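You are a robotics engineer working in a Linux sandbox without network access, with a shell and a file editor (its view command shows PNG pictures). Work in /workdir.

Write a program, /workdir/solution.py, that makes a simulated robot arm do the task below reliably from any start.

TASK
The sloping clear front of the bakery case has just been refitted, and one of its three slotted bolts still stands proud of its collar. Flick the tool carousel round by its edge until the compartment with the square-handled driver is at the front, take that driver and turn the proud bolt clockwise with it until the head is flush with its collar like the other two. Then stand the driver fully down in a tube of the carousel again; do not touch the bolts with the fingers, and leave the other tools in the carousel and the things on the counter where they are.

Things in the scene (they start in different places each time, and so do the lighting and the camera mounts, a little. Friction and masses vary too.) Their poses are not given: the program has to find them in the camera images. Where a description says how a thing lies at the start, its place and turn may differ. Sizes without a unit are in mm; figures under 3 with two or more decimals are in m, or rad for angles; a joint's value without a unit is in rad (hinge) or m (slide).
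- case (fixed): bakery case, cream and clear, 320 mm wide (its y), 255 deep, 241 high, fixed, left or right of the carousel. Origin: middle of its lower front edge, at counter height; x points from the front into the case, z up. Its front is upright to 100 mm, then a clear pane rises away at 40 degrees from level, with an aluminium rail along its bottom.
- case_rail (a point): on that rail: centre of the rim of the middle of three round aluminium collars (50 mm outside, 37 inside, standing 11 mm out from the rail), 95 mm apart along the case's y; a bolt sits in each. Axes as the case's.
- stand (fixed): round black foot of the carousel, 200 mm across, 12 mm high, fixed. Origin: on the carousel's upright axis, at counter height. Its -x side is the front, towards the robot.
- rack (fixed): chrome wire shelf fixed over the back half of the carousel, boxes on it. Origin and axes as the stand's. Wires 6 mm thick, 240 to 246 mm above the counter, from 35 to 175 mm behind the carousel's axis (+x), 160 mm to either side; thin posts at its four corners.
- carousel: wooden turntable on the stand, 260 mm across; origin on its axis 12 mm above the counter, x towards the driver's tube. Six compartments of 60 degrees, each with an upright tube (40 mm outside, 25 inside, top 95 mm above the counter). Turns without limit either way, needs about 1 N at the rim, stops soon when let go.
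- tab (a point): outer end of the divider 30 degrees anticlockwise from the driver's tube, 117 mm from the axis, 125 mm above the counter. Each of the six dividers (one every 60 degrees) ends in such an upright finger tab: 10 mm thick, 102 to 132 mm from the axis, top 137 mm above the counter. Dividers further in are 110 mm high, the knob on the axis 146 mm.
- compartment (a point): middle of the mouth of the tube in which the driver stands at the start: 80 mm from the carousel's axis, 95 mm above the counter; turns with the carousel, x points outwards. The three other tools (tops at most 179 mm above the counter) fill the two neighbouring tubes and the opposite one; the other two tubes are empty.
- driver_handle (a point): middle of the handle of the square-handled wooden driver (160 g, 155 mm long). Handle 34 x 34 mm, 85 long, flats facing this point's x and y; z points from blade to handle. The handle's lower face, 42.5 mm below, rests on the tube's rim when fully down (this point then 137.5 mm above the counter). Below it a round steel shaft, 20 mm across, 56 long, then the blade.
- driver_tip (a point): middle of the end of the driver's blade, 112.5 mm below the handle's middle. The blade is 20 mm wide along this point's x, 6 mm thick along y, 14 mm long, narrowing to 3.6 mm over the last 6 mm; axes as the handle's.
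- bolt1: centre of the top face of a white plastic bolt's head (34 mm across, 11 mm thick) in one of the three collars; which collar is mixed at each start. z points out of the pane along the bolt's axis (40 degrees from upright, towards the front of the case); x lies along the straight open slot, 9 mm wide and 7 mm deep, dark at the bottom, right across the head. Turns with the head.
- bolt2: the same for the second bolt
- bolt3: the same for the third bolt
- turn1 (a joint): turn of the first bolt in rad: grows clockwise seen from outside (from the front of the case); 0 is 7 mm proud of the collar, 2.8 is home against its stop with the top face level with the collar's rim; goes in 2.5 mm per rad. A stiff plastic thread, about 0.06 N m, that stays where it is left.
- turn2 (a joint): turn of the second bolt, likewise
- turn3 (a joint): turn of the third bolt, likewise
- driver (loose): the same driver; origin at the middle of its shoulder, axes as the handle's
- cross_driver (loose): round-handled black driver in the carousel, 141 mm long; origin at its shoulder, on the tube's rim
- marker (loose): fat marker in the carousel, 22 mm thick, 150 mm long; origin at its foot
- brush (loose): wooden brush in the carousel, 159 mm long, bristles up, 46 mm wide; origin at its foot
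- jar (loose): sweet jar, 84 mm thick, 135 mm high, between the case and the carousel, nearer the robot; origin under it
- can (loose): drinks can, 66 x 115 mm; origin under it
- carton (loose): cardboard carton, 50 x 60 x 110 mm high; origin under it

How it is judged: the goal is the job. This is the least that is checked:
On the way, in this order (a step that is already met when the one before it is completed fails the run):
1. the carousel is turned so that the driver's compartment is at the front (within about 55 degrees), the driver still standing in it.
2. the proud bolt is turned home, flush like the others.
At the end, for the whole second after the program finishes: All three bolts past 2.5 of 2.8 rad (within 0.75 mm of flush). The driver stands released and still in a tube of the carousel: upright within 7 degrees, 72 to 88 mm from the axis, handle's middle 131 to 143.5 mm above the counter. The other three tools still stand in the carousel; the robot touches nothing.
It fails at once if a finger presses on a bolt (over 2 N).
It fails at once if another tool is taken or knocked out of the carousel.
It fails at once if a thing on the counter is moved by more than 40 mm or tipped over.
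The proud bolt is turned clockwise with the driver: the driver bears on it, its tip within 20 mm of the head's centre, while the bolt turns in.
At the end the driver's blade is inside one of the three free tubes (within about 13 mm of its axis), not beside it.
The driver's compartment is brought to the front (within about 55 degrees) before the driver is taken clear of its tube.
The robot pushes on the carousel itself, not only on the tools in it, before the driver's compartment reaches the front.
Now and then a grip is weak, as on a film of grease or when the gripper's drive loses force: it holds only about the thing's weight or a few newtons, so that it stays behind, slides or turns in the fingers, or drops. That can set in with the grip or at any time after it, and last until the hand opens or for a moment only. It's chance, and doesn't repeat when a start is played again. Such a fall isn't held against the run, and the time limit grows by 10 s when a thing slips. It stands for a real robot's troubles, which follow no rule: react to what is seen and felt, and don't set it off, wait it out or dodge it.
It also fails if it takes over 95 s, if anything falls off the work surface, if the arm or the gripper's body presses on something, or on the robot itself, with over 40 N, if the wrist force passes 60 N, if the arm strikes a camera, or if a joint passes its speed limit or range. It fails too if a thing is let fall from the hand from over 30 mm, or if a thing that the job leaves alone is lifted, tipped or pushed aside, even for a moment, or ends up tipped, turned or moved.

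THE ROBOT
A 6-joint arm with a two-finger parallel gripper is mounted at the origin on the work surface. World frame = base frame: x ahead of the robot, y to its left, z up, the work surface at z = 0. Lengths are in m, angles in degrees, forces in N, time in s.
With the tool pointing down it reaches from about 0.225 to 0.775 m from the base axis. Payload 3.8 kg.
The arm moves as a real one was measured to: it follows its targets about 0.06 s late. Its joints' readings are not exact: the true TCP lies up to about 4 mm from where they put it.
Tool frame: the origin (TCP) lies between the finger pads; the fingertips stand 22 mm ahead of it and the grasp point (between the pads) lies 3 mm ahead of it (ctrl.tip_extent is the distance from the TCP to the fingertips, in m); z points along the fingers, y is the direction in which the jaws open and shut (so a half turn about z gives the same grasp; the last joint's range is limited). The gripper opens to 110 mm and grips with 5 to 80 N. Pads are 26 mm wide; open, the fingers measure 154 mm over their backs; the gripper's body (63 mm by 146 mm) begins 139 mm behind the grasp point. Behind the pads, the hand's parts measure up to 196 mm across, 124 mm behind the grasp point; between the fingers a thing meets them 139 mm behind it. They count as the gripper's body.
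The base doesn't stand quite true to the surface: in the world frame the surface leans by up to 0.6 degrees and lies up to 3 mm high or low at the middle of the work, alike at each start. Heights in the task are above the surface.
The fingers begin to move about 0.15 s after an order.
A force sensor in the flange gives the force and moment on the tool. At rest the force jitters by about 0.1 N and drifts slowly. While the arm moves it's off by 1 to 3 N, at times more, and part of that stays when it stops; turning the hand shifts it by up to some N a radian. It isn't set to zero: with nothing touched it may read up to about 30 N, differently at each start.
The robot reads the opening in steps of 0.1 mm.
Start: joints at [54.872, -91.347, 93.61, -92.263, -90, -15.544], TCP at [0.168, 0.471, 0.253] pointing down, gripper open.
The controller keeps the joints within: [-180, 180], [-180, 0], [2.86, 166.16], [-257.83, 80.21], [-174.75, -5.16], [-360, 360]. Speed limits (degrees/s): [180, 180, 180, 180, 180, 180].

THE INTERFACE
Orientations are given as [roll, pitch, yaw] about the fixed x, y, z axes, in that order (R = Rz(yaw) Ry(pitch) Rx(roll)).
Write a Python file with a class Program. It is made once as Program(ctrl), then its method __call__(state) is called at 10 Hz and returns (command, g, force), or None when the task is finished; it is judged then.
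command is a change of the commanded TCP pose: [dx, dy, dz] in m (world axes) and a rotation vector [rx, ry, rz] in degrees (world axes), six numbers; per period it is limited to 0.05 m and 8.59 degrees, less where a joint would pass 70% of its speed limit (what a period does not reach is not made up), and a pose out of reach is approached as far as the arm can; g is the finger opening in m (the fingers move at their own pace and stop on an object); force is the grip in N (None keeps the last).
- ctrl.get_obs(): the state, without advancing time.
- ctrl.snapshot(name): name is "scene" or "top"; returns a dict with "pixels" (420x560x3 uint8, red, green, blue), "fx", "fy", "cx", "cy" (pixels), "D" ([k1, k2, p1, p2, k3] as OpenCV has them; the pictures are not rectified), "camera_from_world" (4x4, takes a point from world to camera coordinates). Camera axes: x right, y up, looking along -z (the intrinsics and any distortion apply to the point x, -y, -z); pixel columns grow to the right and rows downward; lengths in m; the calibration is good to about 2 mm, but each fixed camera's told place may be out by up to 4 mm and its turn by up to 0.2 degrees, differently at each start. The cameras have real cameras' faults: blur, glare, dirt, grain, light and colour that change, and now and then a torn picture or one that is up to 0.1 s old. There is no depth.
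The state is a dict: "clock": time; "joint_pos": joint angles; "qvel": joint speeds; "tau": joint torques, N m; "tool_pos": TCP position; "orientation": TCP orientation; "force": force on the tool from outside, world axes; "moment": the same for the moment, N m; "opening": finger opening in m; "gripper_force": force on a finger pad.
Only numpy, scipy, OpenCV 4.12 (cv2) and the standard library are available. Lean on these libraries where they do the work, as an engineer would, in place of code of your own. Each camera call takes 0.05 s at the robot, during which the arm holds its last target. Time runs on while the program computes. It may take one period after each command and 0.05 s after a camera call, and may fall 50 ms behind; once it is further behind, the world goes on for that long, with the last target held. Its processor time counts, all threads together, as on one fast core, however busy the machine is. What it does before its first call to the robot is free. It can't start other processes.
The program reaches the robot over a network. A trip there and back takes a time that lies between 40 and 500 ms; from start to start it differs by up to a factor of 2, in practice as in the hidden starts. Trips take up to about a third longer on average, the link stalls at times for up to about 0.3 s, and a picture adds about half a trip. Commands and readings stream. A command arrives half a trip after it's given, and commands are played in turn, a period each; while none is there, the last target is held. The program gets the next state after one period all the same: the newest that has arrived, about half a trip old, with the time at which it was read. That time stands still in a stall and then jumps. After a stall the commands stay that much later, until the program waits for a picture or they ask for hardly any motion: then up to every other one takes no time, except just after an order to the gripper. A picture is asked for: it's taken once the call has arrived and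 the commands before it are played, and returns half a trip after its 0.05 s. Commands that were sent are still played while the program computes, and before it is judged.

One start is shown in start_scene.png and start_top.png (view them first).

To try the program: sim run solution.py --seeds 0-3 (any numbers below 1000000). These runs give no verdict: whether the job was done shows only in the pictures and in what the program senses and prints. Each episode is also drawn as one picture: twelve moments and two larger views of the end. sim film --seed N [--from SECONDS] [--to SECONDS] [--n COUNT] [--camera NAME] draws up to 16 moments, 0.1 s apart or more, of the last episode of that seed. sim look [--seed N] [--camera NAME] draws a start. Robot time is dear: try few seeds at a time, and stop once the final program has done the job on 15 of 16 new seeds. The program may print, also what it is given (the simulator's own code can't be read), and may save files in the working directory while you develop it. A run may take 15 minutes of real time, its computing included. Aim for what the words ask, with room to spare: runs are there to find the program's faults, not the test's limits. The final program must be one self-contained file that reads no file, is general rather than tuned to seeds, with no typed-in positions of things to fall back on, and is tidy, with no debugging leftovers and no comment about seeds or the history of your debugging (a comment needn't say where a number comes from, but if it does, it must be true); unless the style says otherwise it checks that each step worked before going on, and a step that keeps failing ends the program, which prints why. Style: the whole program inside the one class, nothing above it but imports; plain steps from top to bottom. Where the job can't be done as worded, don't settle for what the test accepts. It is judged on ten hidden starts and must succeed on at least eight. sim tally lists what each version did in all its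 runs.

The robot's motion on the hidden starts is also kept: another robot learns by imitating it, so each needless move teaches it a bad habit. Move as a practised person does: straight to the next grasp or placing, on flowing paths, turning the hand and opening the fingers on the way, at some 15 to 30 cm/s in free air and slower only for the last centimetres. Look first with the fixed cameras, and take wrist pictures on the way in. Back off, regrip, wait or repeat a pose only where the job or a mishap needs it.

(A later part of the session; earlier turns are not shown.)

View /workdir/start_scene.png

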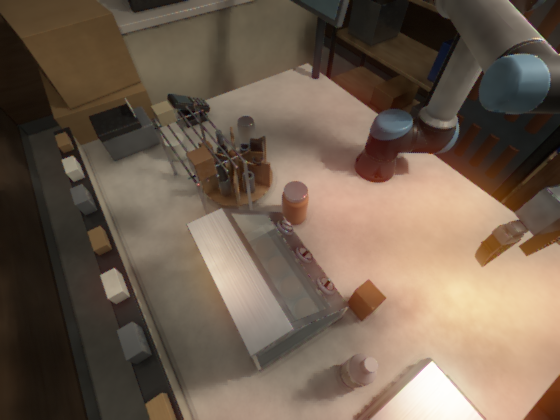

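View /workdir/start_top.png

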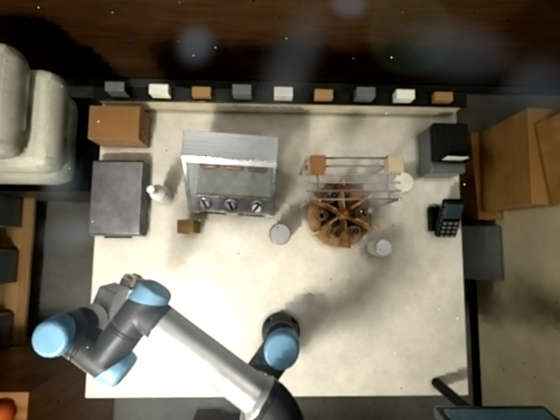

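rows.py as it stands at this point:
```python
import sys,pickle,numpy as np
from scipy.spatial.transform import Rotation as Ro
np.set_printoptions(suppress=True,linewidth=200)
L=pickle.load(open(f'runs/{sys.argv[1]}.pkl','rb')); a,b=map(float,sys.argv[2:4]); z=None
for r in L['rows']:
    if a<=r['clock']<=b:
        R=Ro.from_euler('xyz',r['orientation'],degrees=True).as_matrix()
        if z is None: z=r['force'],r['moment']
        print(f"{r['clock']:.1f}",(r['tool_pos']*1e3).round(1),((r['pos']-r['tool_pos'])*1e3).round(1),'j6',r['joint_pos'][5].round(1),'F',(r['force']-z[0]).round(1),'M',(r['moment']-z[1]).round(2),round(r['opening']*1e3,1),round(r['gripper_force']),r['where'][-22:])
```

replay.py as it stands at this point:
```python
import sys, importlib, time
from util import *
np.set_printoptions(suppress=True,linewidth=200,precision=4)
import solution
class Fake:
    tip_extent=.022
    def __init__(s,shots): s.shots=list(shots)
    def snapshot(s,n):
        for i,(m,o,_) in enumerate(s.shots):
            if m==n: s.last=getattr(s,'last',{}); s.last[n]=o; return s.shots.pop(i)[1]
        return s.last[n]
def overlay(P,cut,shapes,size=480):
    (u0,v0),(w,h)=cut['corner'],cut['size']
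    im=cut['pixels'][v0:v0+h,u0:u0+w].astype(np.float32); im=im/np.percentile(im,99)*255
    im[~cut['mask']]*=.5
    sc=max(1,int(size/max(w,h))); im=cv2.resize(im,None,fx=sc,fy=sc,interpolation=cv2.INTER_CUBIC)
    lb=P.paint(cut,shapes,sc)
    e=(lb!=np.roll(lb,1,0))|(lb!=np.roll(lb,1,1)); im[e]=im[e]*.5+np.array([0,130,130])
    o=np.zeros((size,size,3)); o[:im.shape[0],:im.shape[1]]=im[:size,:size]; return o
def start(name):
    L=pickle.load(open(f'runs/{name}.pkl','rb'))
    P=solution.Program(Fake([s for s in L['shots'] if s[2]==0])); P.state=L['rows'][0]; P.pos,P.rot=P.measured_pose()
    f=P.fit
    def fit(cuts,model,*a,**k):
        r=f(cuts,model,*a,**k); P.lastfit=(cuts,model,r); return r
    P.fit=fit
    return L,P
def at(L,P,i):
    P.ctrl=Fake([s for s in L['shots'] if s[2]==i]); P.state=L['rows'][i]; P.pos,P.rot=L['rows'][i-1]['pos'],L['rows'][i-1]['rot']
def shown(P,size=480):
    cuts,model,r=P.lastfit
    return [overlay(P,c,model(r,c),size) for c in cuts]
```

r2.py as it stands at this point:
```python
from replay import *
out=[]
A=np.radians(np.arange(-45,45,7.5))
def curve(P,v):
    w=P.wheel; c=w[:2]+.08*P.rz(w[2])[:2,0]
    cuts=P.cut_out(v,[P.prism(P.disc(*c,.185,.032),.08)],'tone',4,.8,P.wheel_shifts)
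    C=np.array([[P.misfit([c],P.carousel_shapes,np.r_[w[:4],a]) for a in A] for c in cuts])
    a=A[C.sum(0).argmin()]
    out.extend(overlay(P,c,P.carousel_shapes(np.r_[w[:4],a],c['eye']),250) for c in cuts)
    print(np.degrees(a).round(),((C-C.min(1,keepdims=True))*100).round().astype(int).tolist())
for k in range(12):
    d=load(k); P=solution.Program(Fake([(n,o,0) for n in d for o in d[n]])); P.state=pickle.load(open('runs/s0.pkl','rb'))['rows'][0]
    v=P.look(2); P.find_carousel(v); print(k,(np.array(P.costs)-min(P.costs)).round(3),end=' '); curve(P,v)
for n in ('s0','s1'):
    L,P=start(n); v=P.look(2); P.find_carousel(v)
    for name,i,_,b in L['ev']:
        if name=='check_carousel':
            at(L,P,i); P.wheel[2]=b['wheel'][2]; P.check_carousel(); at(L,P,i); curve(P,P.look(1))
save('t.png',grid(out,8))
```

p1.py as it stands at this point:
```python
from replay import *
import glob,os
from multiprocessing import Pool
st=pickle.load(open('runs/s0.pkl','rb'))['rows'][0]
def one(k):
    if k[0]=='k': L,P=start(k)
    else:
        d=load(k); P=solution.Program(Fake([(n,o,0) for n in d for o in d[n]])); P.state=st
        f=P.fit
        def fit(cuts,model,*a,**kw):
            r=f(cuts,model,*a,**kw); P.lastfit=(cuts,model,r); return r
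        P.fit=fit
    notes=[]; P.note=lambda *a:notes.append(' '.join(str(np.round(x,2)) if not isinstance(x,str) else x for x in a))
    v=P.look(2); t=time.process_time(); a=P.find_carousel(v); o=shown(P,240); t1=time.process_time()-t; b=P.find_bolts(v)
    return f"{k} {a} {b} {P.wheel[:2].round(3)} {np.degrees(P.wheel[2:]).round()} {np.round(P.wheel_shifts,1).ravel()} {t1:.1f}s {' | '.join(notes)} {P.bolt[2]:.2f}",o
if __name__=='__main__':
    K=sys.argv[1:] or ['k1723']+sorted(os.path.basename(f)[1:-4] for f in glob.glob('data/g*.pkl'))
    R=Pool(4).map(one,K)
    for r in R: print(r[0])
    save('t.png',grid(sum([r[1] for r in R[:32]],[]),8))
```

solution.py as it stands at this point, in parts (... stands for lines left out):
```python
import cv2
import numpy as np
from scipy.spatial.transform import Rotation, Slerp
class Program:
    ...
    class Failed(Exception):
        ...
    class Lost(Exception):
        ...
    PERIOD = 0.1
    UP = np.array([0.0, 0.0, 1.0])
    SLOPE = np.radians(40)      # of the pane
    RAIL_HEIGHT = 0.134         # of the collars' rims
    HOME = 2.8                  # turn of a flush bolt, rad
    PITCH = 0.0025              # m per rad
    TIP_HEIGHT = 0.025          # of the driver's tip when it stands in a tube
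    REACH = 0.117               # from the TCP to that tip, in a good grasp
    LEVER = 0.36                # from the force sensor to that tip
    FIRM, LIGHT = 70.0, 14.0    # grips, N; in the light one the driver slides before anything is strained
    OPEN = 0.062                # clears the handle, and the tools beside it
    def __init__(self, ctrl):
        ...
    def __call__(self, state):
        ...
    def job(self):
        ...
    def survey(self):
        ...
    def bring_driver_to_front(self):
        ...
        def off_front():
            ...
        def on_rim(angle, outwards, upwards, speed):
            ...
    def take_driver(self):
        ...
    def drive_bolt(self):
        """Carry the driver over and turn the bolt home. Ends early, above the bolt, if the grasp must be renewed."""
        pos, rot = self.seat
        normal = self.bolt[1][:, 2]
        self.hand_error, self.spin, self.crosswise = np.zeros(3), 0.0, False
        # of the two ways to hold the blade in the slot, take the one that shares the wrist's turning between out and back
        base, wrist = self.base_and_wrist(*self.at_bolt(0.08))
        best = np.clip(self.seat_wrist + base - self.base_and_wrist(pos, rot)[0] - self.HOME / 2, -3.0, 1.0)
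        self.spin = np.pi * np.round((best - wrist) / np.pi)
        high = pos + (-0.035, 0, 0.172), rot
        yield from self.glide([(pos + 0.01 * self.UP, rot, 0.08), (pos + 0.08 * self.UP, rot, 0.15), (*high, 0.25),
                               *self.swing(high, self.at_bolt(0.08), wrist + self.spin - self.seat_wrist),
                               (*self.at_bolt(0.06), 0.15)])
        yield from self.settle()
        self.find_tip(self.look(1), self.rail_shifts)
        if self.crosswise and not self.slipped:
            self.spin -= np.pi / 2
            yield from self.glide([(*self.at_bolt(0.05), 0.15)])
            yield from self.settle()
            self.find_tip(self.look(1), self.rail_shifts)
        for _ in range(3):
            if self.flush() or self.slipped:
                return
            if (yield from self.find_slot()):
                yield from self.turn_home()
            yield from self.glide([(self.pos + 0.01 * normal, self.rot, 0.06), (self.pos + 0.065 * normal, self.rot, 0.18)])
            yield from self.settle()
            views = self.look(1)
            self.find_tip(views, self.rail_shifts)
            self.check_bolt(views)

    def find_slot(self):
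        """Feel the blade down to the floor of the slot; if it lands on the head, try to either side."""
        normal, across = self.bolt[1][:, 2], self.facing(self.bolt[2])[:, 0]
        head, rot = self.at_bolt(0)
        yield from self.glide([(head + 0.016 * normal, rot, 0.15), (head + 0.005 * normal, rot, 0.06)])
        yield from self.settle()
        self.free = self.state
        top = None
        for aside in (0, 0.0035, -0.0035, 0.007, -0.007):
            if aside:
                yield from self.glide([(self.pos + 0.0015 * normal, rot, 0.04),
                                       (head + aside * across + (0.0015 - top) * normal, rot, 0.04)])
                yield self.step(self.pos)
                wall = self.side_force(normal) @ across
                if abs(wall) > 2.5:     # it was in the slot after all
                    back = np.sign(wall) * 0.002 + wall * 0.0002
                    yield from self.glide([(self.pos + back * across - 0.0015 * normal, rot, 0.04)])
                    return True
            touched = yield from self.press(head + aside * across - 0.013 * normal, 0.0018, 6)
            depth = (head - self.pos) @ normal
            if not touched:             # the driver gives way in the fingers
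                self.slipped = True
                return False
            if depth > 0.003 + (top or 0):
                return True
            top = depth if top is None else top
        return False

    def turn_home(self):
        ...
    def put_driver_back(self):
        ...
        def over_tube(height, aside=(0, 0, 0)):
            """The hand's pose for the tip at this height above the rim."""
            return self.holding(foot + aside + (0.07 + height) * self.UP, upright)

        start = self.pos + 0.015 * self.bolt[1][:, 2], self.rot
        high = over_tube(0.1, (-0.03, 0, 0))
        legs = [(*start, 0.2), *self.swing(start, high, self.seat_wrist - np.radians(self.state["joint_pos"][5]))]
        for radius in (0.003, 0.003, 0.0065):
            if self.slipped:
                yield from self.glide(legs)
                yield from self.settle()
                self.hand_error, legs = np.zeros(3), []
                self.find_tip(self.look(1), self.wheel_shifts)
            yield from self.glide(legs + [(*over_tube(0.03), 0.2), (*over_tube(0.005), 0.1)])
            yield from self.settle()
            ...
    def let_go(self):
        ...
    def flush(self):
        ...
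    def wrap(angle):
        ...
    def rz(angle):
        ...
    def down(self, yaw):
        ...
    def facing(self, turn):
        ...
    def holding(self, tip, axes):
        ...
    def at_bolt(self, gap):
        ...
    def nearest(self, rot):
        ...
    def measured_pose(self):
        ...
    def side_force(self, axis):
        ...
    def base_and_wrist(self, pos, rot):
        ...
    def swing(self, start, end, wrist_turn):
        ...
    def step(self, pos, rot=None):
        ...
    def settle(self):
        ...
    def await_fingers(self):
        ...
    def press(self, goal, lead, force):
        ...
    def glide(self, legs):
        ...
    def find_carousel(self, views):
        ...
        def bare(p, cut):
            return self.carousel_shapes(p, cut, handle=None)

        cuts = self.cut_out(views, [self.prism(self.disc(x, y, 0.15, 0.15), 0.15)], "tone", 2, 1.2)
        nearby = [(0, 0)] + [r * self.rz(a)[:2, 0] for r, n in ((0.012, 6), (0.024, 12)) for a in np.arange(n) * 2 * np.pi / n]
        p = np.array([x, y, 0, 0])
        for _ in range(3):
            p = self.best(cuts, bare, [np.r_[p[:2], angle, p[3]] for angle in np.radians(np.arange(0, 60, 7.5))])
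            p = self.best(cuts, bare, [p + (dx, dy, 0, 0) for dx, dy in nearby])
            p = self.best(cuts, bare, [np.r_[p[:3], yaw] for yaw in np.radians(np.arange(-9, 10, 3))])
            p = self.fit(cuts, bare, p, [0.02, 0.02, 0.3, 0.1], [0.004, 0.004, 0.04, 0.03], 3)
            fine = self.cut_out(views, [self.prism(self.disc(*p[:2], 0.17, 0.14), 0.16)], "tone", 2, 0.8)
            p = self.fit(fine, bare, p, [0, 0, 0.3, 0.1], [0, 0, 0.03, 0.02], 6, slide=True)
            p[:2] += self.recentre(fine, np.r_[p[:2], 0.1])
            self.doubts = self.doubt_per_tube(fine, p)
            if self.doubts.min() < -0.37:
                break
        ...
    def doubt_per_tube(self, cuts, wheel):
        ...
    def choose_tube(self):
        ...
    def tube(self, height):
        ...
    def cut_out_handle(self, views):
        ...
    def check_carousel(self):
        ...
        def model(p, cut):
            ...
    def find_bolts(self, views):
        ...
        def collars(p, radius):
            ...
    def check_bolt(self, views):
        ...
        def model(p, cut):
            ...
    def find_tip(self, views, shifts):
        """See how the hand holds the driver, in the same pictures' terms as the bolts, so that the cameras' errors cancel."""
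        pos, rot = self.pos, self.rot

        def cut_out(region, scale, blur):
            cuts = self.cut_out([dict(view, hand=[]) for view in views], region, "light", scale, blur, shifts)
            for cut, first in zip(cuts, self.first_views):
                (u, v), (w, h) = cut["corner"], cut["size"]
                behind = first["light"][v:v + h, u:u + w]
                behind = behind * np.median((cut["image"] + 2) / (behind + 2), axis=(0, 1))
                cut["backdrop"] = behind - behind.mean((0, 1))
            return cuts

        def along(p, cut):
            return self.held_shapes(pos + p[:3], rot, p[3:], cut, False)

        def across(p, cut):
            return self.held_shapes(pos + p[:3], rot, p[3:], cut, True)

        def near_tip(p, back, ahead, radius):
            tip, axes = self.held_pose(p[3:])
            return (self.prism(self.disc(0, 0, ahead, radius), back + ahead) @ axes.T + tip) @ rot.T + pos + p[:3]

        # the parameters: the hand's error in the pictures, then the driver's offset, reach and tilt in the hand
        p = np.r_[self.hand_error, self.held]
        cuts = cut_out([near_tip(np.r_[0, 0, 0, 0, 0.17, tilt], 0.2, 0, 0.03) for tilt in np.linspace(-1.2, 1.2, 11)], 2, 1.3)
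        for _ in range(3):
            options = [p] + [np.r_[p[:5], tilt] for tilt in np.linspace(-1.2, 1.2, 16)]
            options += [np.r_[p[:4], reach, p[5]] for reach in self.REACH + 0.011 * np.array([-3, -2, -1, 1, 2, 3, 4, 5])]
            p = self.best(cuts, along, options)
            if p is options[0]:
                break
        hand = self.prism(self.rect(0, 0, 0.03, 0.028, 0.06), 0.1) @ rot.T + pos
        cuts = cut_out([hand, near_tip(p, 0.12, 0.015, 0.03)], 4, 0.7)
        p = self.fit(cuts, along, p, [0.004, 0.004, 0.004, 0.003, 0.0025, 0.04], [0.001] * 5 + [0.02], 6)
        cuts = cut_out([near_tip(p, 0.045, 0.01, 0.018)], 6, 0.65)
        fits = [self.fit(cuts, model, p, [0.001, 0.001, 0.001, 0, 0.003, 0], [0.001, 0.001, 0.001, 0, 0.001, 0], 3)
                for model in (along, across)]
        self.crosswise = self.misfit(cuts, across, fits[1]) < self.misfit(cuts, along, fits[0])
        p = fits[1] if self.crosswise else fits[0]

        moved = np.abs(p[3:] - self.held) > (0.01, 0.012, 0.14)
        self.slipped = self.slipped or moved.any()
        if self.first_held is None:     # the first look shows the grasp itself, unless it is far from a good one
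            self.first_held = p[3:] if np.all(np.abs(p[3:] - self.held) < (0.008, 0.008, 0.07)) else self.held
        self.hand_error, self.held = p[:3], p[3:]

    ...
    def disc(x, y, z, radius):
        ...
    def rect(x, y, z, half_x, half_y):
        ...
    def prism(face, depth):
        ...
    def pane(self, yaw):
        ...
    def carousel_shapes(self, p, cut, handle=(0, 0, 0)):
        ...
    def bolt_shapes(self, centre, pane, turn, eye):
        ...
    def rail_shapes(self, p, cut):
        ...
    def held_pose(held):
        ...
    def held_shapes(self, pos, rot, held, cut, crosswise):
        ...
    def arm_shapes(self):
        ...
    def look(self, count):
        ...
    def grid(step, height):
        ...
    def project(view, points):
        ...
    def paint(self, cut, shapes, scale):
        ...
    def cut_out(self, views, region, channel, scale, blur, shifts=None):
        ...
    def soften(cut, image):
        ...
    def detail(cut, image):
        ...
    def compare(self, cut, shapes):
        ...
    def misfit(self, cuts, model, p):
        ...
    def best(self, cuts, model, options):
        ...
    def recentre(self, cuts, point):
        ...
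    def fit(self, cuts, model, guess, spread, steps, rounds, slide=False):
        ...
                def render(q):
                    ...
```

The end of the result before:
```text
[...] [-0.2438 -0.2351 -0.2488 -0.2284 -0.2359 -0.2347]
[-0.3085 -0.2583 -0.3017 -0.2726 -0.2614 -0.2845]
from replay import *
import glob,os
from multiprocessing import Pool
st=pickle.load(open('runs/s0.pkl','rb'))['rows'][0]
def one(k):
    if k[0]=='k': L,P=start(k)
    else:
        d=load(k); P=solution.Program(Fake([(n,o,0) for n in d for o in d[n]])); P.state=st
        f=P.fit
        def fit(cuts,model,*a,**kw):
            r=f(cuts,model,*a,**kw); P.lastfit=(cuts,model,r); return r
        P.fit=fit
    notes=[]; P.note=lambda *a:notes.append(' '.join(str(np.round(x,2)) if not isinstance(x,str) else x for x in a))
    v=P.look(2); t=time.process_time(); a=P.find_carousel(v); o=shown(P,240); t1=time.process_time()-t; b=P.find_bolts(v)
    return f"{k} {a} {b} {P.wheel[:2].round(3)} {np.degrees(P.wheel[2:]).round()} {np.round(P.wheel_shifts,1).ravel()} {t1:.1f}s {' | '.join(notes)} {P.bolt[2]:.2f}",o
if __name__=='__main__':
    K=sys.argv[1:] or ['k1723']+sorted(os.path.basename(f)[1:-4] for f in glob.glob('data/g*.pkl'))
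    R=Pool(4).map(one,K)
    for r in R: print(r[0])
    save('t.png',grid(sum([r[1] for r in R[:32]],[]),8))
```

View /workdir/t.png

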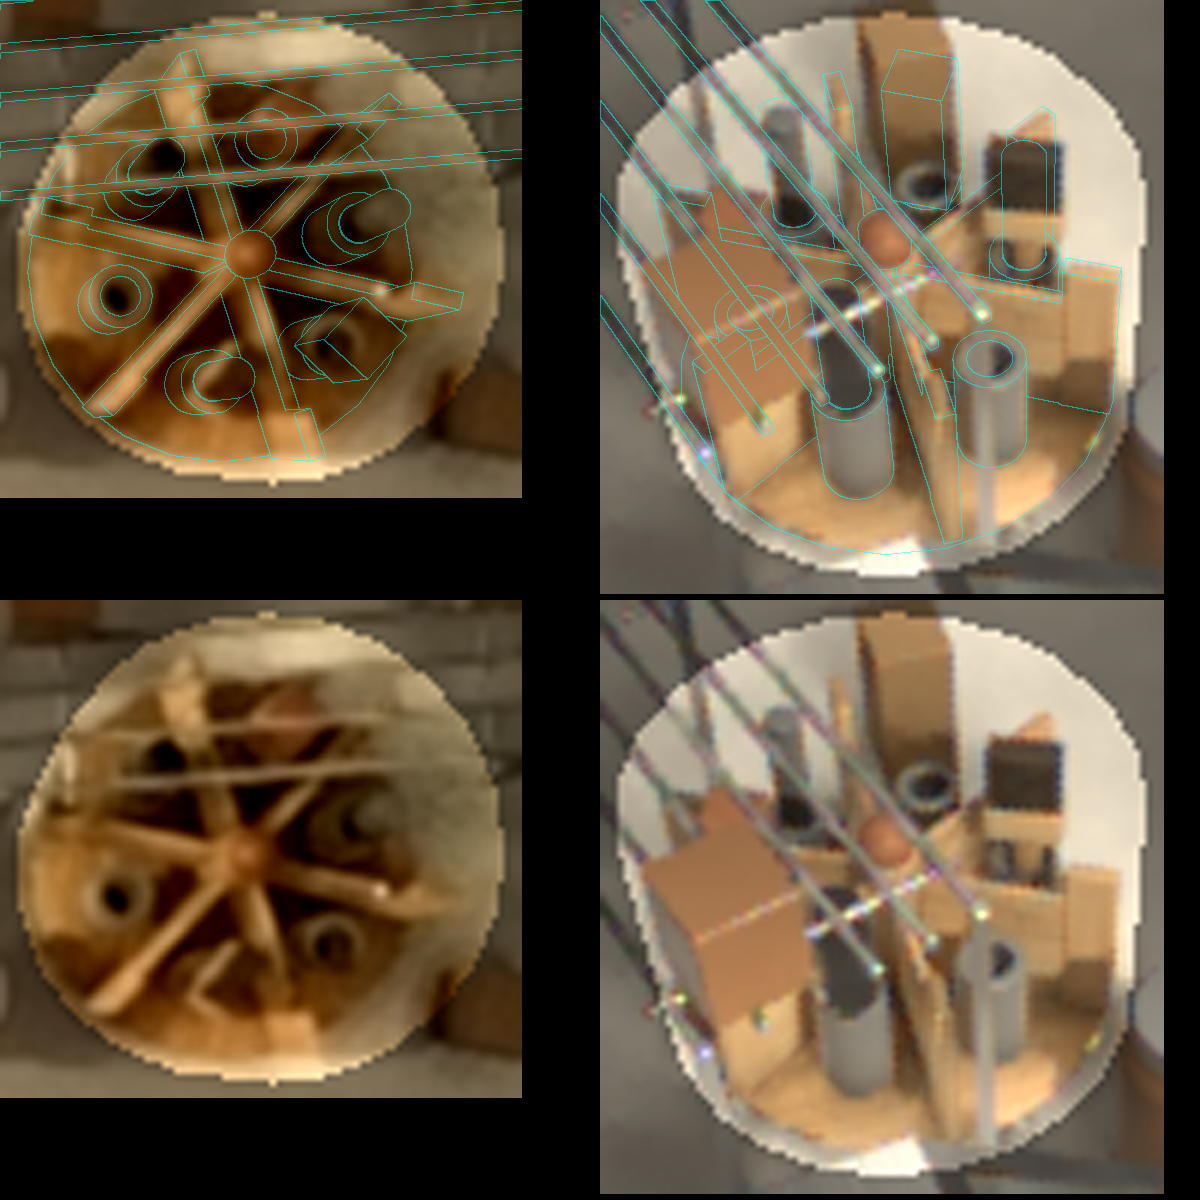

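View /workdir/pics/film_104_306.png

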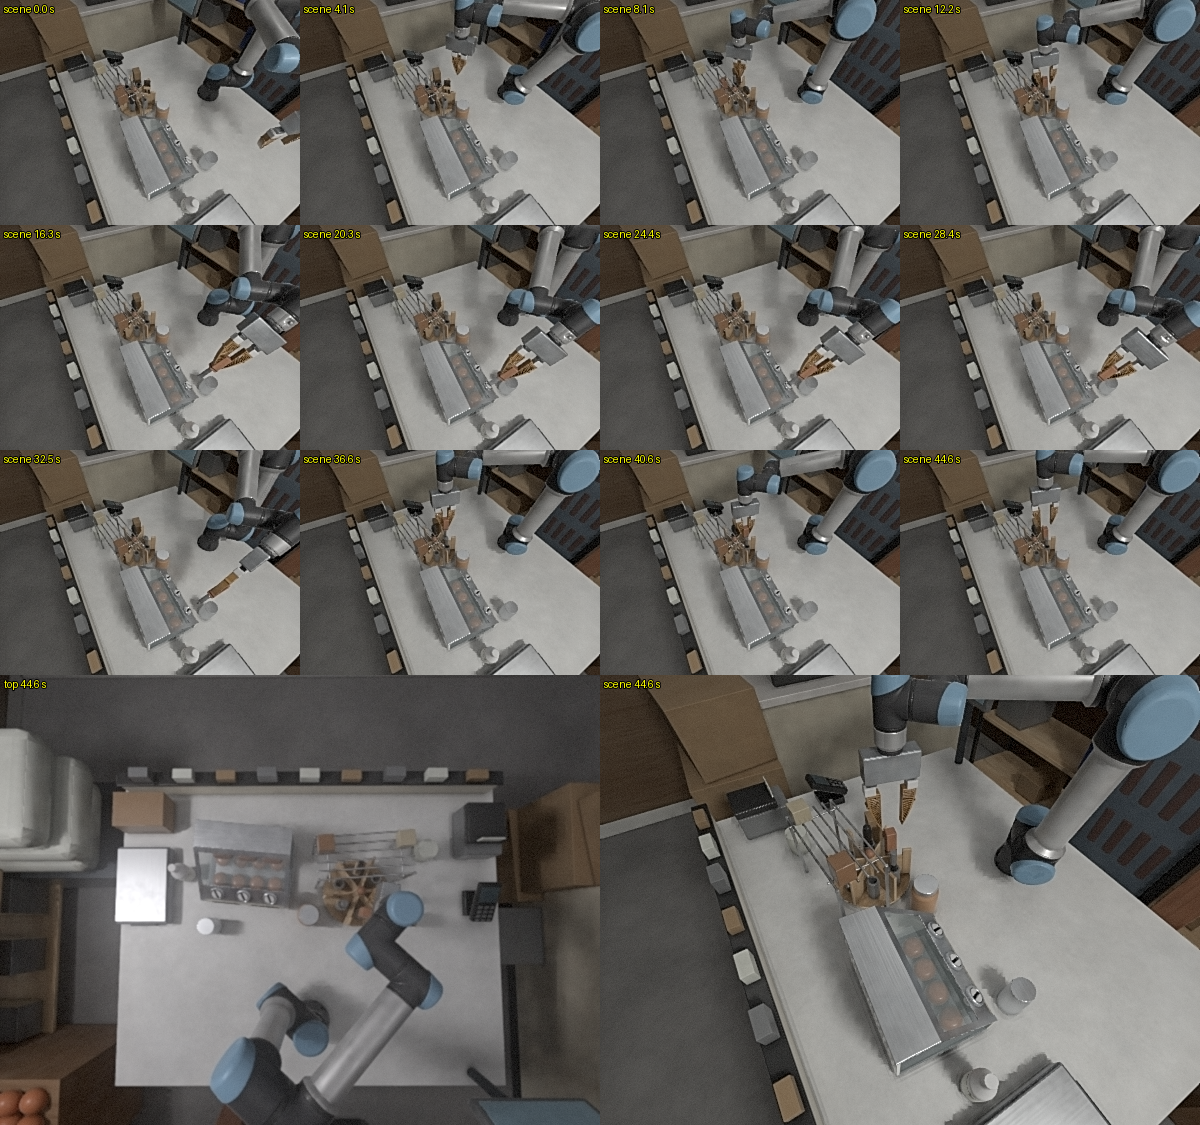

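```bash
cd /workdir && python rows.py k4142 10 40 | grep -n "find_slot" | sed -n 8,60p; python rows.py k8695 15 22 | grep find_slot | sed -n 10,45p
```

```text
36:14.2 [ 445.3 -157.5  230.5] [ 4.8 -0.2 -5.3] j6 -135.9 F [0.7 4.4 1.2] M [ 0.6   2.35 -0.24] 31.9 70 e_bolt/find_slot/glide
37:14.3 [ 448.4 -157.5  226.7] [ 2.  -0.2 -1.8] j6 -135.2 F [0.4 4.7 2. ] M [ 0.6   2.32 -0.24] 31.9 70 e_bolt/find_slot/glide
38:14.4 [ 449.8 -157.6  225. ] [ 1.1 -0.1 -0.8] j6 -134.9 F [-0.2  5.6  1.7] M [ 0.61  2.35 -0.23] 31.9 70 e_bolt/find_slot/press
39:14.6 [ 450.2 -157.6  224.6] [ 1.3 -0.1 -1.1] j6 -134.8 F [-0.5  4.9  2.5] M [ 0.59  2.32 -0.24] 31.9 70 e_bolt/find_slot/press
40:14.7 [ 450.7 -157.7  224.1] [ 1.4 -0.1 -1.2] j6 -134.7 F [-0.3  4.8  2.4] M [ 0.61  2.34 -0.21] 31.9 70 e_bolt/find_slot/press
41:14.8 [ 451.3 -157.7  223.4] [ 1.4 -0.1 -1.2] j6 -134.6 F [-0.5  4.8  2.4] M [ 0.6   2.33 -0.24] 31.9 70 e_bolt/find_slot/press
42:14.8 [ 451.9 -157.7  222.7] [ 1.4 -0.1 -1.2] j6 -134.5 F [-0.4  4.8  2.5] M [ 0.6   2.33 -0.23] 31.9 70 e_bolt/find_slot/press
43:14.9 [ 452.5 -157.7  222. ] [ 1.4 -0.1 -1.2] j6 -134.4 F [-0.4  4.6  2.3] M [ 0.63  2.33 -0.23] 31.9 70 e_bolt/find_slot/press
44:15.1 [ 453.  -157.7  221.4] [ 1.3 -0.1 -1.2] j6 -134.3 F [-0.3  4.7  2.4] M [ 0.68  2.31 -0.15] 31.9 70 e_bolt/find_slot/press
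45:15.2 [ 453.6 -157.7  220.7] [ 0.2 -0.1  0.1] j6 -134.2 F [-5.6  6.5  7.3] M [1.04 2.86 0.13] 31.9 70 e_bolt/find_slot/press
46:15.2 [ 454.1 -157.9  220.4] [-0.7  0.4  0.9] j6 -134.1 F [-14.1   8.   14.3] M [1.56 3.74 0.53] 31.9 70 e_bolt/find_slot/glide
47:15.3 [ 453.7 -157.9  220.9] [-0.6  1.4  1. ] j6 -134.1 F [-6.2  6.2  7.7] M [1.07 2.96 0.13] 31.9 70 e_bolt/find_slot/glide
48:15.4 [ 453.4 -157.6  221.1] [-0.5  2.2  1.2] j6 -134.2 F [-0.1  4.5  2. ] M [ 0.56  2.31 -0.29] 31.9 70 e_bolt/find_slot/glide
49:15.6 [ 453.1 -156.7  221.5] [-0.2  2.2  1.1] j6 -134.1 F [0.2 4.6 1.5] M [ 0.59  2.31 -0.24] 31.9 70 e_bolt/find_slot/glide
50:15.7 [ 452.8 -155.6  222. ] [0.1 1.3 0.6] j6 -134.0 F [-0.1  4.9  2.2] M [ 0.6   2.32 -0.23] 31.9 70 e_bolt/find_slot/glide
51:15.8 [ 452.7 -154.6  222.3] [ 0.7  0.3 -0.4] j6 -133.9 F [0.2 3.6 1.8] M [ 0.2   2.35 -0.57] 31.9 70 e_bolt/find_slot/press
52:15.8 [ 452.7 -154.5  222.4] [ 1.3  0.2 -1.2] j6 -133.9 F [-0.   3.2  2. ] M [ 0.02  2.42 -0.7 ] 31.9 70 e_bolt/find_slot/press
53:15.9 [ 453.2 -154.5  221.8] [ 1.4  0.2 -1.2] j6 -133.8 F [-0.5  2.7  2. ] M [-0.1   2.41 -0.82] 31.9 70 e_bolt/find_slot/press
54:16.1 [ 453.7 -154.6  221.2] [ 1.4  0.2 -1.2] j6 -133.7 F [-0.8  2.4  2.3] M [-0.19  2.47 -0.88] 31.9 70 e_bolt/find_slot/press
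55:16.1 [ 454.2 -154.7  220.7] [0.1 0.4 0.1] j6 -133.6 F [-11.5   5.1  10.5] M [ 0.56  3.65 -0.31] 31.9 70 e_bolt/find_slot/press
56:16.2 [ 454.7 -154.8  220.4] [-0.7  0.2  0.9] j6 -133.5 F [-20.1   7.2  17.9] M [1.25 4.63 0.24] 31.9 70 e_bolt/find_slot/glide
57:16.4 [ 454.2 -154.7  220.9] [-0.8 -1.2  0.8] j6 -133.6 F [-9.9  5.1  9.1] M [ 0.58  3.49 -0.28] 31.9 70 e_bolt/find_slot/glide
58:16.4 [ 453.8 -154.8  221.1] [-1.1 -3.3  1. ] j6 -133.7 F [-1.6  4.1  3.8] M [ 0.34  2.5  -0.44] 31.9 70 e_bolt/find_slot/glide
59:16.6 [ 453.4 -155.7  221.4] [-1.1 -4.4  0.8] j6 -134.0 F [0.6 5.2 2.2] M [ 0.63  2.31 -0.19] 31.9 70 e_bolt/find_slot/glide
60:16.6 [ 452.7 -157.7  221.7] [-0.6 -3.5  0.4] j6 -134.3 F [1.  4.4 1.9] M [ 0.6   2.3  -0.26] 31.9 70 e_bolt/find_slot/glide
61:16.8 [ 452.4 -159.2  221.8] [-0.3 -2.1  0.3] j6 -134.7 F [1.1 9.4 1.7] M [2.16 2.12 1.11] 31.9 70 e_bolt/find_slot/glide
62:16.9 [ 452.2 -160.2  221.8] [ 0.5 -1.1 -0.3] j6 -134.9 F [ 0.9 11.1  2.5] M [2.53 2.09 1.45] 31.9 70 e_bolt/find_slot/press
63:16.9 [ 452.2 -160.3  221.7] [ 1.  -0.9 -0.9] j6 -134.9 F [-0.2 11.6  3.1] M [2.7  2.15 1.58] 31.9 70 e_bolt/find_slot/press
64:17.1 [ 452.7 -160.4  221.3] [ 1.1 -0.9 -1.2] j6 -134.8 F [ 0.2 11.2  3. ] M [2.66 1.91 1.55] 31.9 70 e_bolt/find_slot/press
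65:17.1 [ 452.7 -160.4  221.3] [ 1.2 -0.9 -1.3] j6 -134.8 F [ 0.2 11.2  3. ] M [2.66 1.91 1.55] 31.9 70 e_bolt/find_slot/press
66:17.2 [ 453.4 -160.5  220.7] [-0.  -0.8 -0. ] j6 -134.7 F [-4.7 12.2  7.4] M [2.85 2.48 1.7 ] 31.9 70 e_bolt/find_slot/press
67:17.4 [ 453.7 -160.7  220.4] [-0.6 -0.4  0.7] j6 -134.6 F [-10.9  12.6  11.3] M [2.9  3.2  1.73] 31.9 70 e_bolt/find_slot/glide
68:17.4 [ 453.9 -160.9  220.2] [-1.1  1.2  1.5] j6 -134.6 F [-15.6  12.8  15. ] M [2.99 3.83 1.78] 31.9 70 e_bolt/find_slot/glide
69:17.6 [ 453.6 -160.9  220.5] [-0.9  3.8  1.8] j6 -134.6 F [-8.9 11.6 10. ] M [2.58 3.09 1.48] 31.9 70 e_bolt/find_slot/glide
70:17.6 [ 453.2 -160.7  220.8] [-0.4  6.7  1.8] j6 -134.7 F [-0.8  8.6  3.3] M [1.69 2.05 0.73] 31.9 70 e_bolt/find_slot/glide
71:17.8 [ 452.8 -160.1  221.1] [0.3 8.3 1.7] j6 -134.6 F [0.6 4.7 1.4] M [ 0.59  2.32 -0.23] 31.9 70 e_bolt/find_slot/glide
72:17.9 [ 452.6 -158.2  221.7] [0.6 7.4 1.1] j6 -134.4 F [0.1 4.7 1.5] M [ 0.56  2.31 -0.26] 31.9 70 e_bolt/find_slot/glide
73:17.9 [ 452.6 -155.6  222.3] [0.6 4.8 0.6] j6 -134.0 F [-0.1  1.6  1.5] M [-0.39  2.41 -1.05] 31.9 70 e_bolt/find_slot/glide
74:18.1 [ 452.7 -153.3  222.6] [ 1.1  2.5 -0.5] j6 -133.7 F [-0.  -0.7  1.2] M [-1.23  2.54 -1.75] 31.9 70 e_bolt/find_slot/press
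75:18.1 [ 452.8 -152.   222.7] [ 1.5  1.2 -1.2] j6 -133.4 F [-0.  -2.4  1.1] M [-1.64  2.57 -2.09] 31.9 70 e_bolt/find_slot/press
76:18.2 [ 453.2 -151.8  222.4] [ 1.4  0.9 -1.2] j6 -133.3 F [-3.5 -2.4  3.8] M [-1.64  2.89 -2.11] 31.9 70 e_bolt/find_slot/press
77:18.4 [ 453.7 -151.8  221.9] [ 1.4  0.9 -1.2] j6 -133.2 F [-1.  -2.6  2.6] M [-1.76  2.56 -2.2 ] 31.9 70 e_bolt/find_slot/press
78:18.4 [ 454.1 -151.9  221.4] [ 1.4  1.  -1.2] j6 -133.1 F [-2.1 -2.8  3.1] M [-1.82  2.72 -2.25] 31.9 70 e_bolt/find_slot/press
79:18.6 [ 454.4 -151.9  221. ] [0.2 1.  0.1] j6 -133.1 F [-8.2 -0.9  8. ] M [-1.29  3.45 -1.85] 31.9 70 e_bolt/find_slot/press
80:18.6 [ 454.9 -152.   220.7] [-0.6  0.9  0.8] j6 -133.0 F [-16.8   1.4  14.4] M [-0.62  4.45 -1.34] 31.9 70 e_bolt/find_slot/glide
81:18.8 [ 454.6 -151.9  221. ] [-0.9 -0.5  0.9] j6 -133.0 F [-9.8 -0.1  9.1] M [-1.08  3.62 -1.71] 31.9 70 e_bolt/find_slot/glide
82:18.9 [ 454.1 -151.9  221.4] [-1.1 -3.1  0.9] j6 -133.1 F [-0.  -2.3  1.8] M [-1.71  2.39 -2.16] 31.9 70 e_bolt/find_slot/glide
83:18.9 [ 453.7 -152.4  221.7] [-1.2 -6.4  0.6] j6 -133.4 F [0.1 1.8 1.4] M [-0.45  2.42 -1.12] 31.9 70 e_bolt/find_slot/glide
84:19.1 [ 453.2 -153.8  221.9] [-1.1 -8.2  0.2] j6 -133.7 F [0.  5.9 1.5] M [ 0.63  2.31 -0.23] 31.9 70 e_bolt/find_slot/glide
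85:19.1 [ 452.6 -156.8  222. ] [-0.8 -7.1 -0. ] j6 -134.3 F [-0.2  7.3  1.8] M [1.33 2.26 0.36] 31.9 70 e_bolt/find_slot/glide
86:19.2 [ 452.3 -159.8  221.8] [-0.5 -5.   0.2] j6 -134.8 F [-0.5 11.6  2.4] M [2.58 2.22 1.44] 31.9 70 e_bolt/find_slot/glide
87:19.4 [ 452.1 -162.   221.6] [-0.3 -2.7  0.3] j6 -135.2 F [-0.9 13.5  3.8] M [3.32 2.26 2.07] 31.9 70 e_bolt/find_slot/glide
88:19.4 [ 451.9 -163.2  221.5] [ 0.4 -1.5 -0.3] j6 -135.4 F [-1.1 14.6  4.3] M [3.67 2.25 2.36] 31.9 70 e_bolt/find_slot/press
17.6 [ 486.8 -242.   230.7] [ 0.8 -0.1 -0.5] j6 -106.2 F [ 2.5  0.1 -0.5] M [-0.2   0.59  0.14] 32.8 68 e_bolt/find_slot/press
17.7 [ 486.9 -242.   230.5] [ 1.3 -0.1 -1. ] j6 -106.1 F [ 2.4 -0.3 -0.2] M [-0.21  0.64  0.13] 32.8 68 e_bolt/find_slot/press
17.8 [ 487.3 -242.1  230.1] [ 1.4 -0.  -1.2] j6 -106.0 F [ 2.5 -0.2 -0. ] M [-0.2   0.62  0.14] 32.8 68 e_bolt/find_slot/press
17.9 [ 487.9 -242.   229.4] [ 1.4 -0.1 -1.2] j6 -106.0 F [ 2.3 -0.1 -0. ] M [-0.19  0.61  0.13] 32.8 68 e_bolt/find_slot/press
18.0 [ 488.4 -242.1  228.8] [ 1.4 -0.1 -1.2] j6 -105.9 F [ 2.4 -0.3 -0.1] M [-0.2   0.61  0.14] 32.8 68 e_bolt/find_slot/press
18.1 [ 488.9 -242.1  228.1] [ 1.4 -0.  -1.2] j6 -105.8 F [ 2.5 -0.2  0.2] M [-0.21  0.62  0.13] 32.8 68 e_bolt/find_slot/press
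18.2 [ 489.5 -242.1  227.5] [ 1.4 -0.1 -1.2] j6 -105.7 F [ 2.8 -0.1 -0.1] M [-0.22  0.62  0.14] 32.8 68 e_bolt/find_slot/press
18.3 [ 490.  -242.1  226.8] [ 1.4 -0.1 -1.2] j6 -105.6 F [ 2.   0.1 -0.6] M [-0.21  0.61  0.13] 32.8 68 e_bolt/find_slot/press
18.4 [ 490.5 -242.2  226.3] [0.2 0.1 0.1] j6 -105.5 F [-4.2  1.1  5.1] M [0.14 1.17 0.46] 32.8 68 e_bolt/find_slot/press
18.5 [ 491.  -242.4  226. ] [-0.4  0.5  1. ] j6 -105.4 F [-11.2   1.9  10.4] M [0.62 1.88 0.92] 32.8 68 e_bolt/find_slot/glide
18.6 [ 490.7 -242.3  226.3] [0.1 1.3 1.5] j6 -105.5 F [-5.3  1.3  5.5] M [0.34 1.44 0.65] 32.8 68 e_bolt/find_slot/glide
18.7 [ 490.4 -242.   226.7] [0.7 1.8 1.9] j6 -105.5 F [-0.3 -0.2  1.9] M [-0.26  0.95  0.11] 32.8 68 e_bolt/find_slot/glide
18.8 [ 490.6 -241.3  227.3] [0.8 1.8 1.8] j6 -105.4 F [ 3.  -0.5 -0.3] M [-0.2   0.63  0.14] 32.8 68 e_bolt/find_slot/glide
18.9 [ 490.9 -240.5  228. ] [0.6 1.  1. ] j6 -105.3 F [ 2.7 -0.1 -0.4] M [-0.2   0.62  0.14] 32.8 68 e_bolt/find_slot/glide
19.0 [ 491.2 -239.7  228.6] [0.3 0.2 0.4] j6 -105.2 F [ 3.1 -0.5 -0.6] M [-0.18  0.61  0.15] 32.8 68 drive_bolt/find_slot
19.1 [ 491.4 -239.5  228.8] [ 0.7 -0.  -0.4] j6 -105.1 F [ 2.3 -0.5 -0.5] M [-0.18  0.61  0.15] 32.8 68 e_bolt/find_slot/press
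19.2 [ 491.4 -239.4  228.8] [ 1.3 -0.1 -1.1] j6 -105.1 F [ 2.6 -0.7 -0.6] M [-0.18  0.62  0.15] 32.8 68 e_bolt/find_slot/press
19.3 [ 491.8 -239.5  228.3] [ 1.4 -0.  -1.2] j6 -105.1 F [ 2.4 -0.8 -0.5] M [-0.18  0.62  0.14] 32.8 68 e_bolt/find_slot/press
19.4 [ 492.3 -239.6  227.8] [0.2 0.1 0.1] j6 -105.0 F [-6.4  0.8  6.6] M [0.33 1.45 0.63] 32.8 68 e_bolt/find_slot/press
19.5 [ 492.8 -239.8  227.5] [-0.8 -0.   0.6] j6 -104.9 F [-12.2   1.4  13.4] M [0.68 1.71 0.91] 32.8 68 e_bolt/find_slot/glide
19.6 [ 492.5 -239.8  227.9] [-1.5 -1.2 -0.1] j6 -104.9 F [-5.3  0.3  7.1] M [0.3  1.3  0.58] 32.8 68 e_bolt/find_slot/glide
19.7 [ 492.1 -239.8  228.1] [-2.5 -2.8 -0.9] j6 -105.0 F [ 1.4 -0.2  2.7] M [0.01 0.36 0.3 ] 32.6 68 e_bolt/find_slot/glide
19.8 [ 491.2 -240.6  227.7] [-2.7 -3.5 -1.2] j6 -105.3 F [ 3.3 -0.1 -0.2] M [-0.18  0.63  0.15] 32.6 68 e_bolt/find_slot/glide
19.9 [ 489.9 -242.   227.2] [-1.9 -2.8 -1. ] j6 -105.6 F [ 3.  -0.2 -0.4] M [-0.19  0.64  0.15] 32.6 68 e_bolt/find_slot/glide
20.0 [ 488.7 -243.5  226.5] [-0.7 -1.2 -0.3] j6 -105.9 F [ 2.8 -0.  -0.7] M [-0.21  0.66  0.13] 32.6 68 e_bolt/find_slot/glide
20.1 [ 488.  -244.5  226.1] [-0.  -0.2  0.1] j6 -106.1 F [ 3.  -0.4 -0.4] M [-0.23  0.65  0.13] 32.6 68 drive_bolt/find_slot
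20.2 [ 487.8 -244.8  225.9] [ 0.7 -0.  -0.4] j6 -106.2 F [ 2.8 -0.6 -0.3] M [-0.2   0.64  0.16] 32.6 68 e_bolt/find_slot/press
20.3 [ 487.8 -244.7  225.8] [ 1.3 -0.1 -1.1] j6 -106.2 F [ 2.8 -0.2 -0.1] M [-0.21  0.65  0.15] 32.6 68 e_bolt/find_slot/press
20.4 [ 488.2 -244.7  225.4] [ 1.4 -0.1 -1.2] j6 -106.1 F [ 2.7 -0.2  0.1] M [-0.21  0.63  0.15] 32.6 68 e_bolt/find_slot/press
20.5 [ 488.8 -244.8  224.7] [ 1.4 -0.1 -1.2] j6 -106.0 F [ 2.5 -0.2  0. ] M [-0.21  0.62  0.14] 32.6 68 e_bolt/find_slot/press
20.6 [ 489.3 -244.7  224.1] [ 1.4 -0.1 -1.2] j6 -105.9 F [ 2.3 -0.2  0. ] M [-0.19  0.63  0.14] 32.6 68 e_bolt/find_slot/press
20.7 [ 489.9 -244.8  223.5] [ 1.4 -0.  -1.2] j6 -105.8 F [ 3.1 -0.4 -0. ] M [-0.21  0.63  0.16] 32.6 68 e_bolt/find_slot/press
20.8 [ 490.4 -244.8  222.8] [ 1.4 -0.  -1.2] j6 -105.8 F [ 2.8 -0.5 -0.1] M [-0.2   0.62  0.15] 32.6 68 e_bolt/find_slot/press
20.9 [ 491.  -244.8  222.2] [ 1.4 -0.1 -1.2] j6 -105.7 F [ 2.9 -0.7 -0.3] M [-0.2   0.62  0.15] 32.6 68 e_bolt/find_slot/press
21.0 [ 491.5 -244.8  221.5] [ 1.4 -0.1 -1.2] j6 -105.6 F [2.5 0.1 0.1] M [-0.21  0.63  0.13] 32.6 68 e_bolt/find_slot/press
21.1 [ 492.  -244.8  220.8] [ 1.4 -0.1 -1.2] j6 -105.5 F [ 2.6 -0.3 -0.1] M [-0.2   0.63  0.14] 32.6 68 e_bolt/find_slot/press
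```

```bash
cd /workdir && sim film --seed 305 --from 101.0 --to 104.1 --n 16 && python - <<'E'
import cv2,numpy as np,glob,os
f=max(glob.glob('pics/part_*305.png'),key=os.path.getmtime); a=cv2.imread(f); print(a.shape)
t=[cv2.resize(a[r*225+85:r*225+160,c*300+150:c*300+225],(300,300),interpolation=cv2.INTER_CUBIC) for r in range(4) for c in range(4)]
cv2.imwrite('t.png',np.vstack([np.hstack(t[i:i+4]) for i in range(0,16,4)]))
E
```

View /workdir/t.png

```text
picture: /workdir/pics/part_3_305.png
(900, 1200, 3)
```

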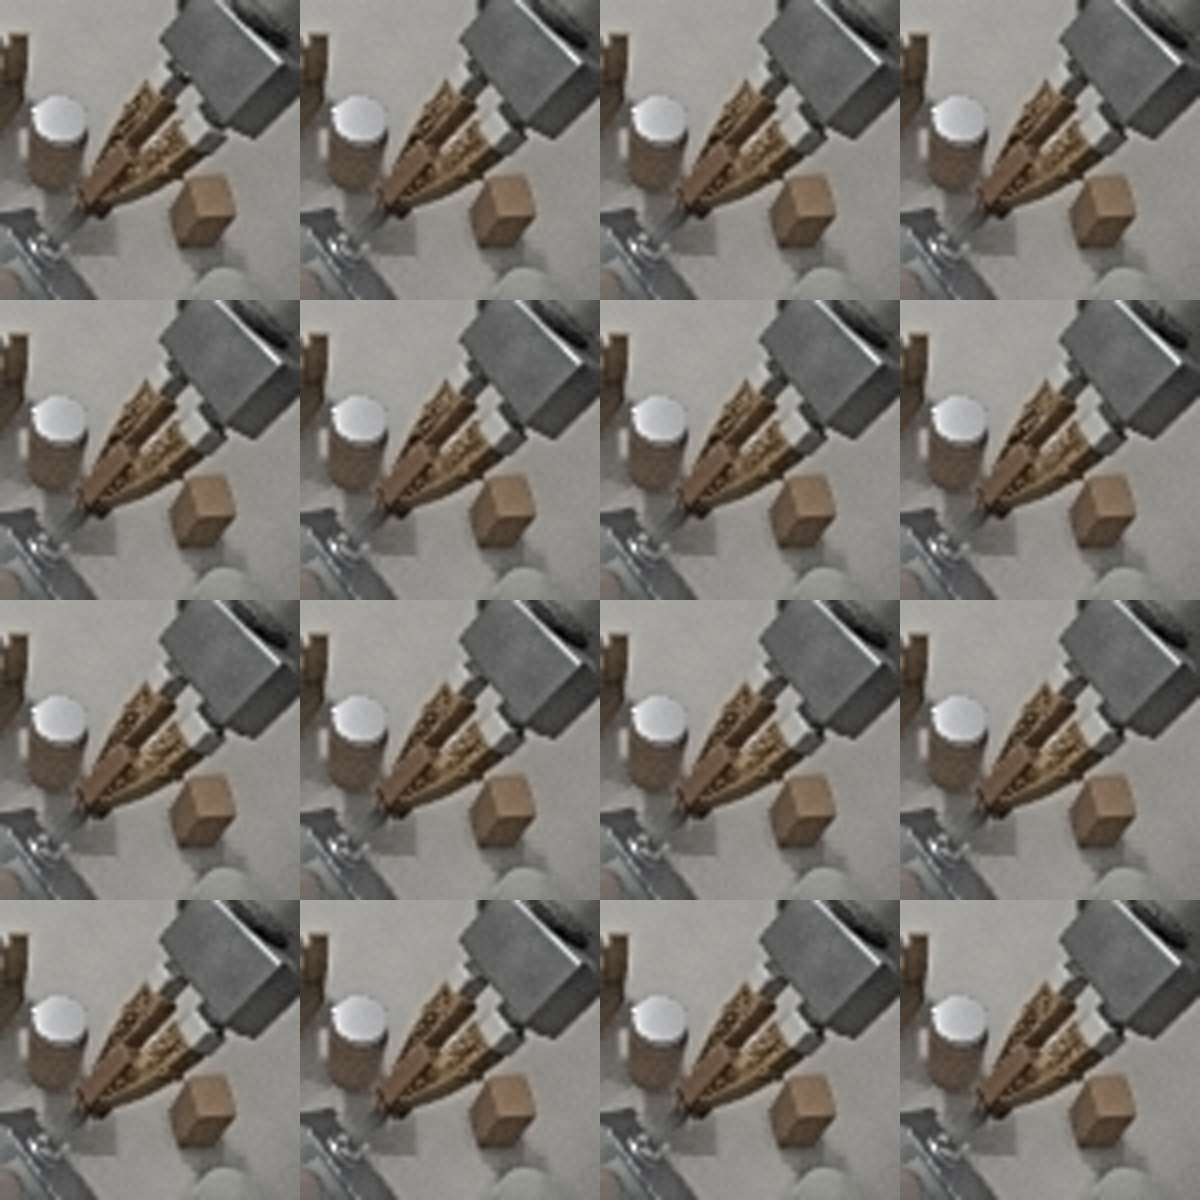

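```bash
cd /workdir && cp solution.py v13.py && python - <<'E'
s=open('solution.py').read()
def r(a,b):
    global s
    assert s.count(a)==1,a
    s=s.replace(a,b)
r('''            if (yield from self.find_slot()):
                yield from self.turn_home()
            yield from self.glide([(self.pos + 0.01 * normal, self.rot, 0.06), (self.pos + 0.065 * normal, self.rot, 0.18)])
''','''            if (yield from self.find_slot()):
                yield from self.turn_home()
                away = self.pos + 0.065 * normal, self.rot
            elif self.slipped:
                away = self.at_bolt(0.06)
            else:                       # the blade lies across the slot after all
                self.spin += np.pi / 2 if self.crosswise else -np.pi / 2
                self.crosswise = not self.crosswise
                away = self.at_bolt(0.06)
            yield from self.glide([(self.pos + 0.01 * normal, self.rot, 0.06), (*away, 0.18)])
''')
r("(head + 0.016 * normal, rot, 0.15), (head + 0.005 * normal, rot, 0.06)","(head + 0.018 * normal, rot, 0.15), (head + 0.008 * normal, rot, 0.07)")
r("(0, 0.0035, -0.0035, 0.007, -0.007)","(0, 0.004, -0.004)")
r("(self.pos + 0.0015 * normal, rot, 0.04),","(self.pos + 0.002 * normal, rot, 0.04),")
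r("(0.0015 - top) * normal","(0.002 - top) * normal")
r("abs(wall) > 2.5: ","abs(wall) > 1.2: ")
r('''                    back = np.sign(wall) * 0.002 + wall * 0.0002
''','''                    back = np.sign(wall) * 0.0015 + wall * 0.0003
''')
r('''            yield from self.glide(legs + [(*over_tube(0.03), 0.2), (*over_tube(0.005), 0.1)])
''','''            gap = 0.018 if self.slipped else 0.005 + max(0, change[2])
            yield from self.glide(legs + [(*over_tube(gap + 0.025), 0.2), (*over_tube(gap), 0.1)])
''')
r('''        self.crosswise = self.misfit(cuts, across, fits[1]) < self.misfit(cuts, along, fits[0])
''','''        if self.first_held is None:     # a blade across the jaws costs a quarter turn, so it must be plain to see
            self.crosswise = self.misfit(cuts, across, fits[1]) < self.misfit(cuts, along, fits[0]) - 0.1
''')
r('''            if self.doubts.min() < -0.37:
''','''            self.doubts += np.cos(p[2] - p[3] + np.arange(6) * np.pi / 3) < -0.6    # the driver doesn't start at the front
            if self.doubts.min() < -0.37:
''')
open('solution.py','w').write(s)
E
sed -n '/def drive_bolt/,/def turn_home/p' solution.py; cat > p4.py <<'E'
from replay import *
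import glob,os,v13
from multiprocessing import Pool
st=pickle.load(open('runs/s0.pkl','rb'))['rows'][0]
def one(k):
    d=load(k); P=solution.Program(Fake([(n,o,0) for n in d for o in d[n]])); P.state=st
    a=P.find_carousel(P.look(2)); s=np.sort(P.doubts)
    return k,a,round(np.degrees(P.wrap(P.wheel[2]-P.wheel[3]))),round(s[0],2),round(s[1]-s[0],3)
R=Pool(4).map(one,sorted(os.path.basename(f)[1:-4] for f in glob.glob('data/g*.pkl')))
print(all(r[1] for r in R),sorted(r[2] for r in R)); print(sorted(float(r[4]) for r in R)[:10])
E
python p4.py
```

```text
    def drive_bolt(self):
        """Carry the driver over and turn the bolt home. Ends early, above the bolt, if the grasp must be renewed."""
        pos, rot = self.seat
        normal = self.bolt[1][:, 2]
        self.hand_error, self.spin, self.crosswise = np.zeros(3), 0.0, False
        # of the two ways to hold the blade in the slot, take the one that shares the wrist's turning between out and back
        base, wrist = self.base_and_wrist(*self.at_bolt(0.08))
        best = np.clip(self.seat_wrist + base - self.base_and_wrist(pos, rot)[0] - self.HOME / 2, -3.0, 1.0)
        self.spin = np.pi * np.round((best - wrist) / np.pi)
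        high = pos + (-0.035, 0, 0.172), rot
        yield from self.glide([(pos + 0.01 * self.UP, rot, 0.08), (pos + 0.08 * self.UP, rot, 0.15), (*high, 0.25),
                               *self.swing(high, self.at_bolt(0.08), wrist + self.spin - self.seat_wrist),
                               (*self.at_bolt(0.06), 0.15)])
        yield from self.settle()
        self.find_tip(self.look(1), self.rail_shifts)
        if self.crosswise and not self.slipped:
            self.spin -= np.pi / 2
            yield from self.glide([(*self.at_bolt(0.05), 0.15)])
            yield from self.settle()
            self.find_tip(self.look(1), self.rail_shifts)
        for _ in range(3):
            if self.flush() or self.slipped:
                return
            if (yield from self.find_slot()):
                yield from self.turn_home()
                away = self.pos + 0.065 * normal, self.rot
            elif self.slipped:
                away = self.at_bolt(0.06)
            else:                       # the blade lies across the slot after all
                self.spin += np.pi / 2 if self.crosswise else -np.pi / 2
                self.crosswise = not self.crosswise
                away = self.at_bolt(0.06)
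            yield from self.glide([(self.pos + 0.01 * normal, self.rot, 0.06), (*away, 0.18)])
            yield from self.settle()
            views = self.look(1)
            self.find_tip(views, self.rail_shifts)
            self.check_bolt(views)

    def find_slot(self):
        """Feel the blade down to the floor of the slot; if it lands on the head, try to either side."""
        normal, across = self.bolt[1][:, 2], self.facing(self.bolt[2])[:, 0]
        head, rot = self.at_bolt(0)
        yield from self.glide([(head + 0.018 * normal, rot, 0.15), (head + 0.008 * normal, rot, 0.07)])
        yield from self.settle()
        self.free = self.state
        top = None
        for aside in (0, 0.004, -0.004):
            if aside:
                yield from self.glide([(self.pos + 0.002 * normal, rot, 0.04),
                                       (head + aside * across + (0.002 - top) * normal, rot, 0.04)])
                yield self.step(self.pos)
                wall = self.side_force(normal) @ across
                if abs(wall) > 1.2:     # it was in the slot after all
                    back = np.sign(wall) * 0.0015 + wall * 0.0003
                    yield from self.glide([(self.pos + back * across - 0.0015 * normal, rot, 0.04)])
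                    return True
            touched = yield from self.press(head + aside * across - 0.013 * normal, 0.0018, 6)
            depth = (head - self.pos) @ normal
            if not touched:             # the driver gives way in the fingers
                self.slipped = True
                return False
            if depth > 0.003 + (top or 0):
                return True
            top = depth if top is None else top
        return False

    def turn_home(self):
True [-52, -51, -47, -44, -42, -41, -40, -36, -29, -28, -28, -28, -26, -26, -25, -25, -23, -23, -21, -18, -15, -12, -12, -7, -5, -3, 1, 2, 9, 14, 15, 15, 17, 17, 19, 19, 20, 20, 25, 25, 25, 29, 32, 33, 37, 37, 39, 40, 42, 48, 49, 51, 51, 53, 53, 54, 55, 55, 56, 57]
[0.012000000104308128, 0.01600000075995922, 0.023000000044703484, 0.024000000208616257, 0.024000000208616257, 0.027000000700354576, 0.02800000086426735, 0.029999999329447746, 0.029999999329447746, 0.03099999949336052]
```

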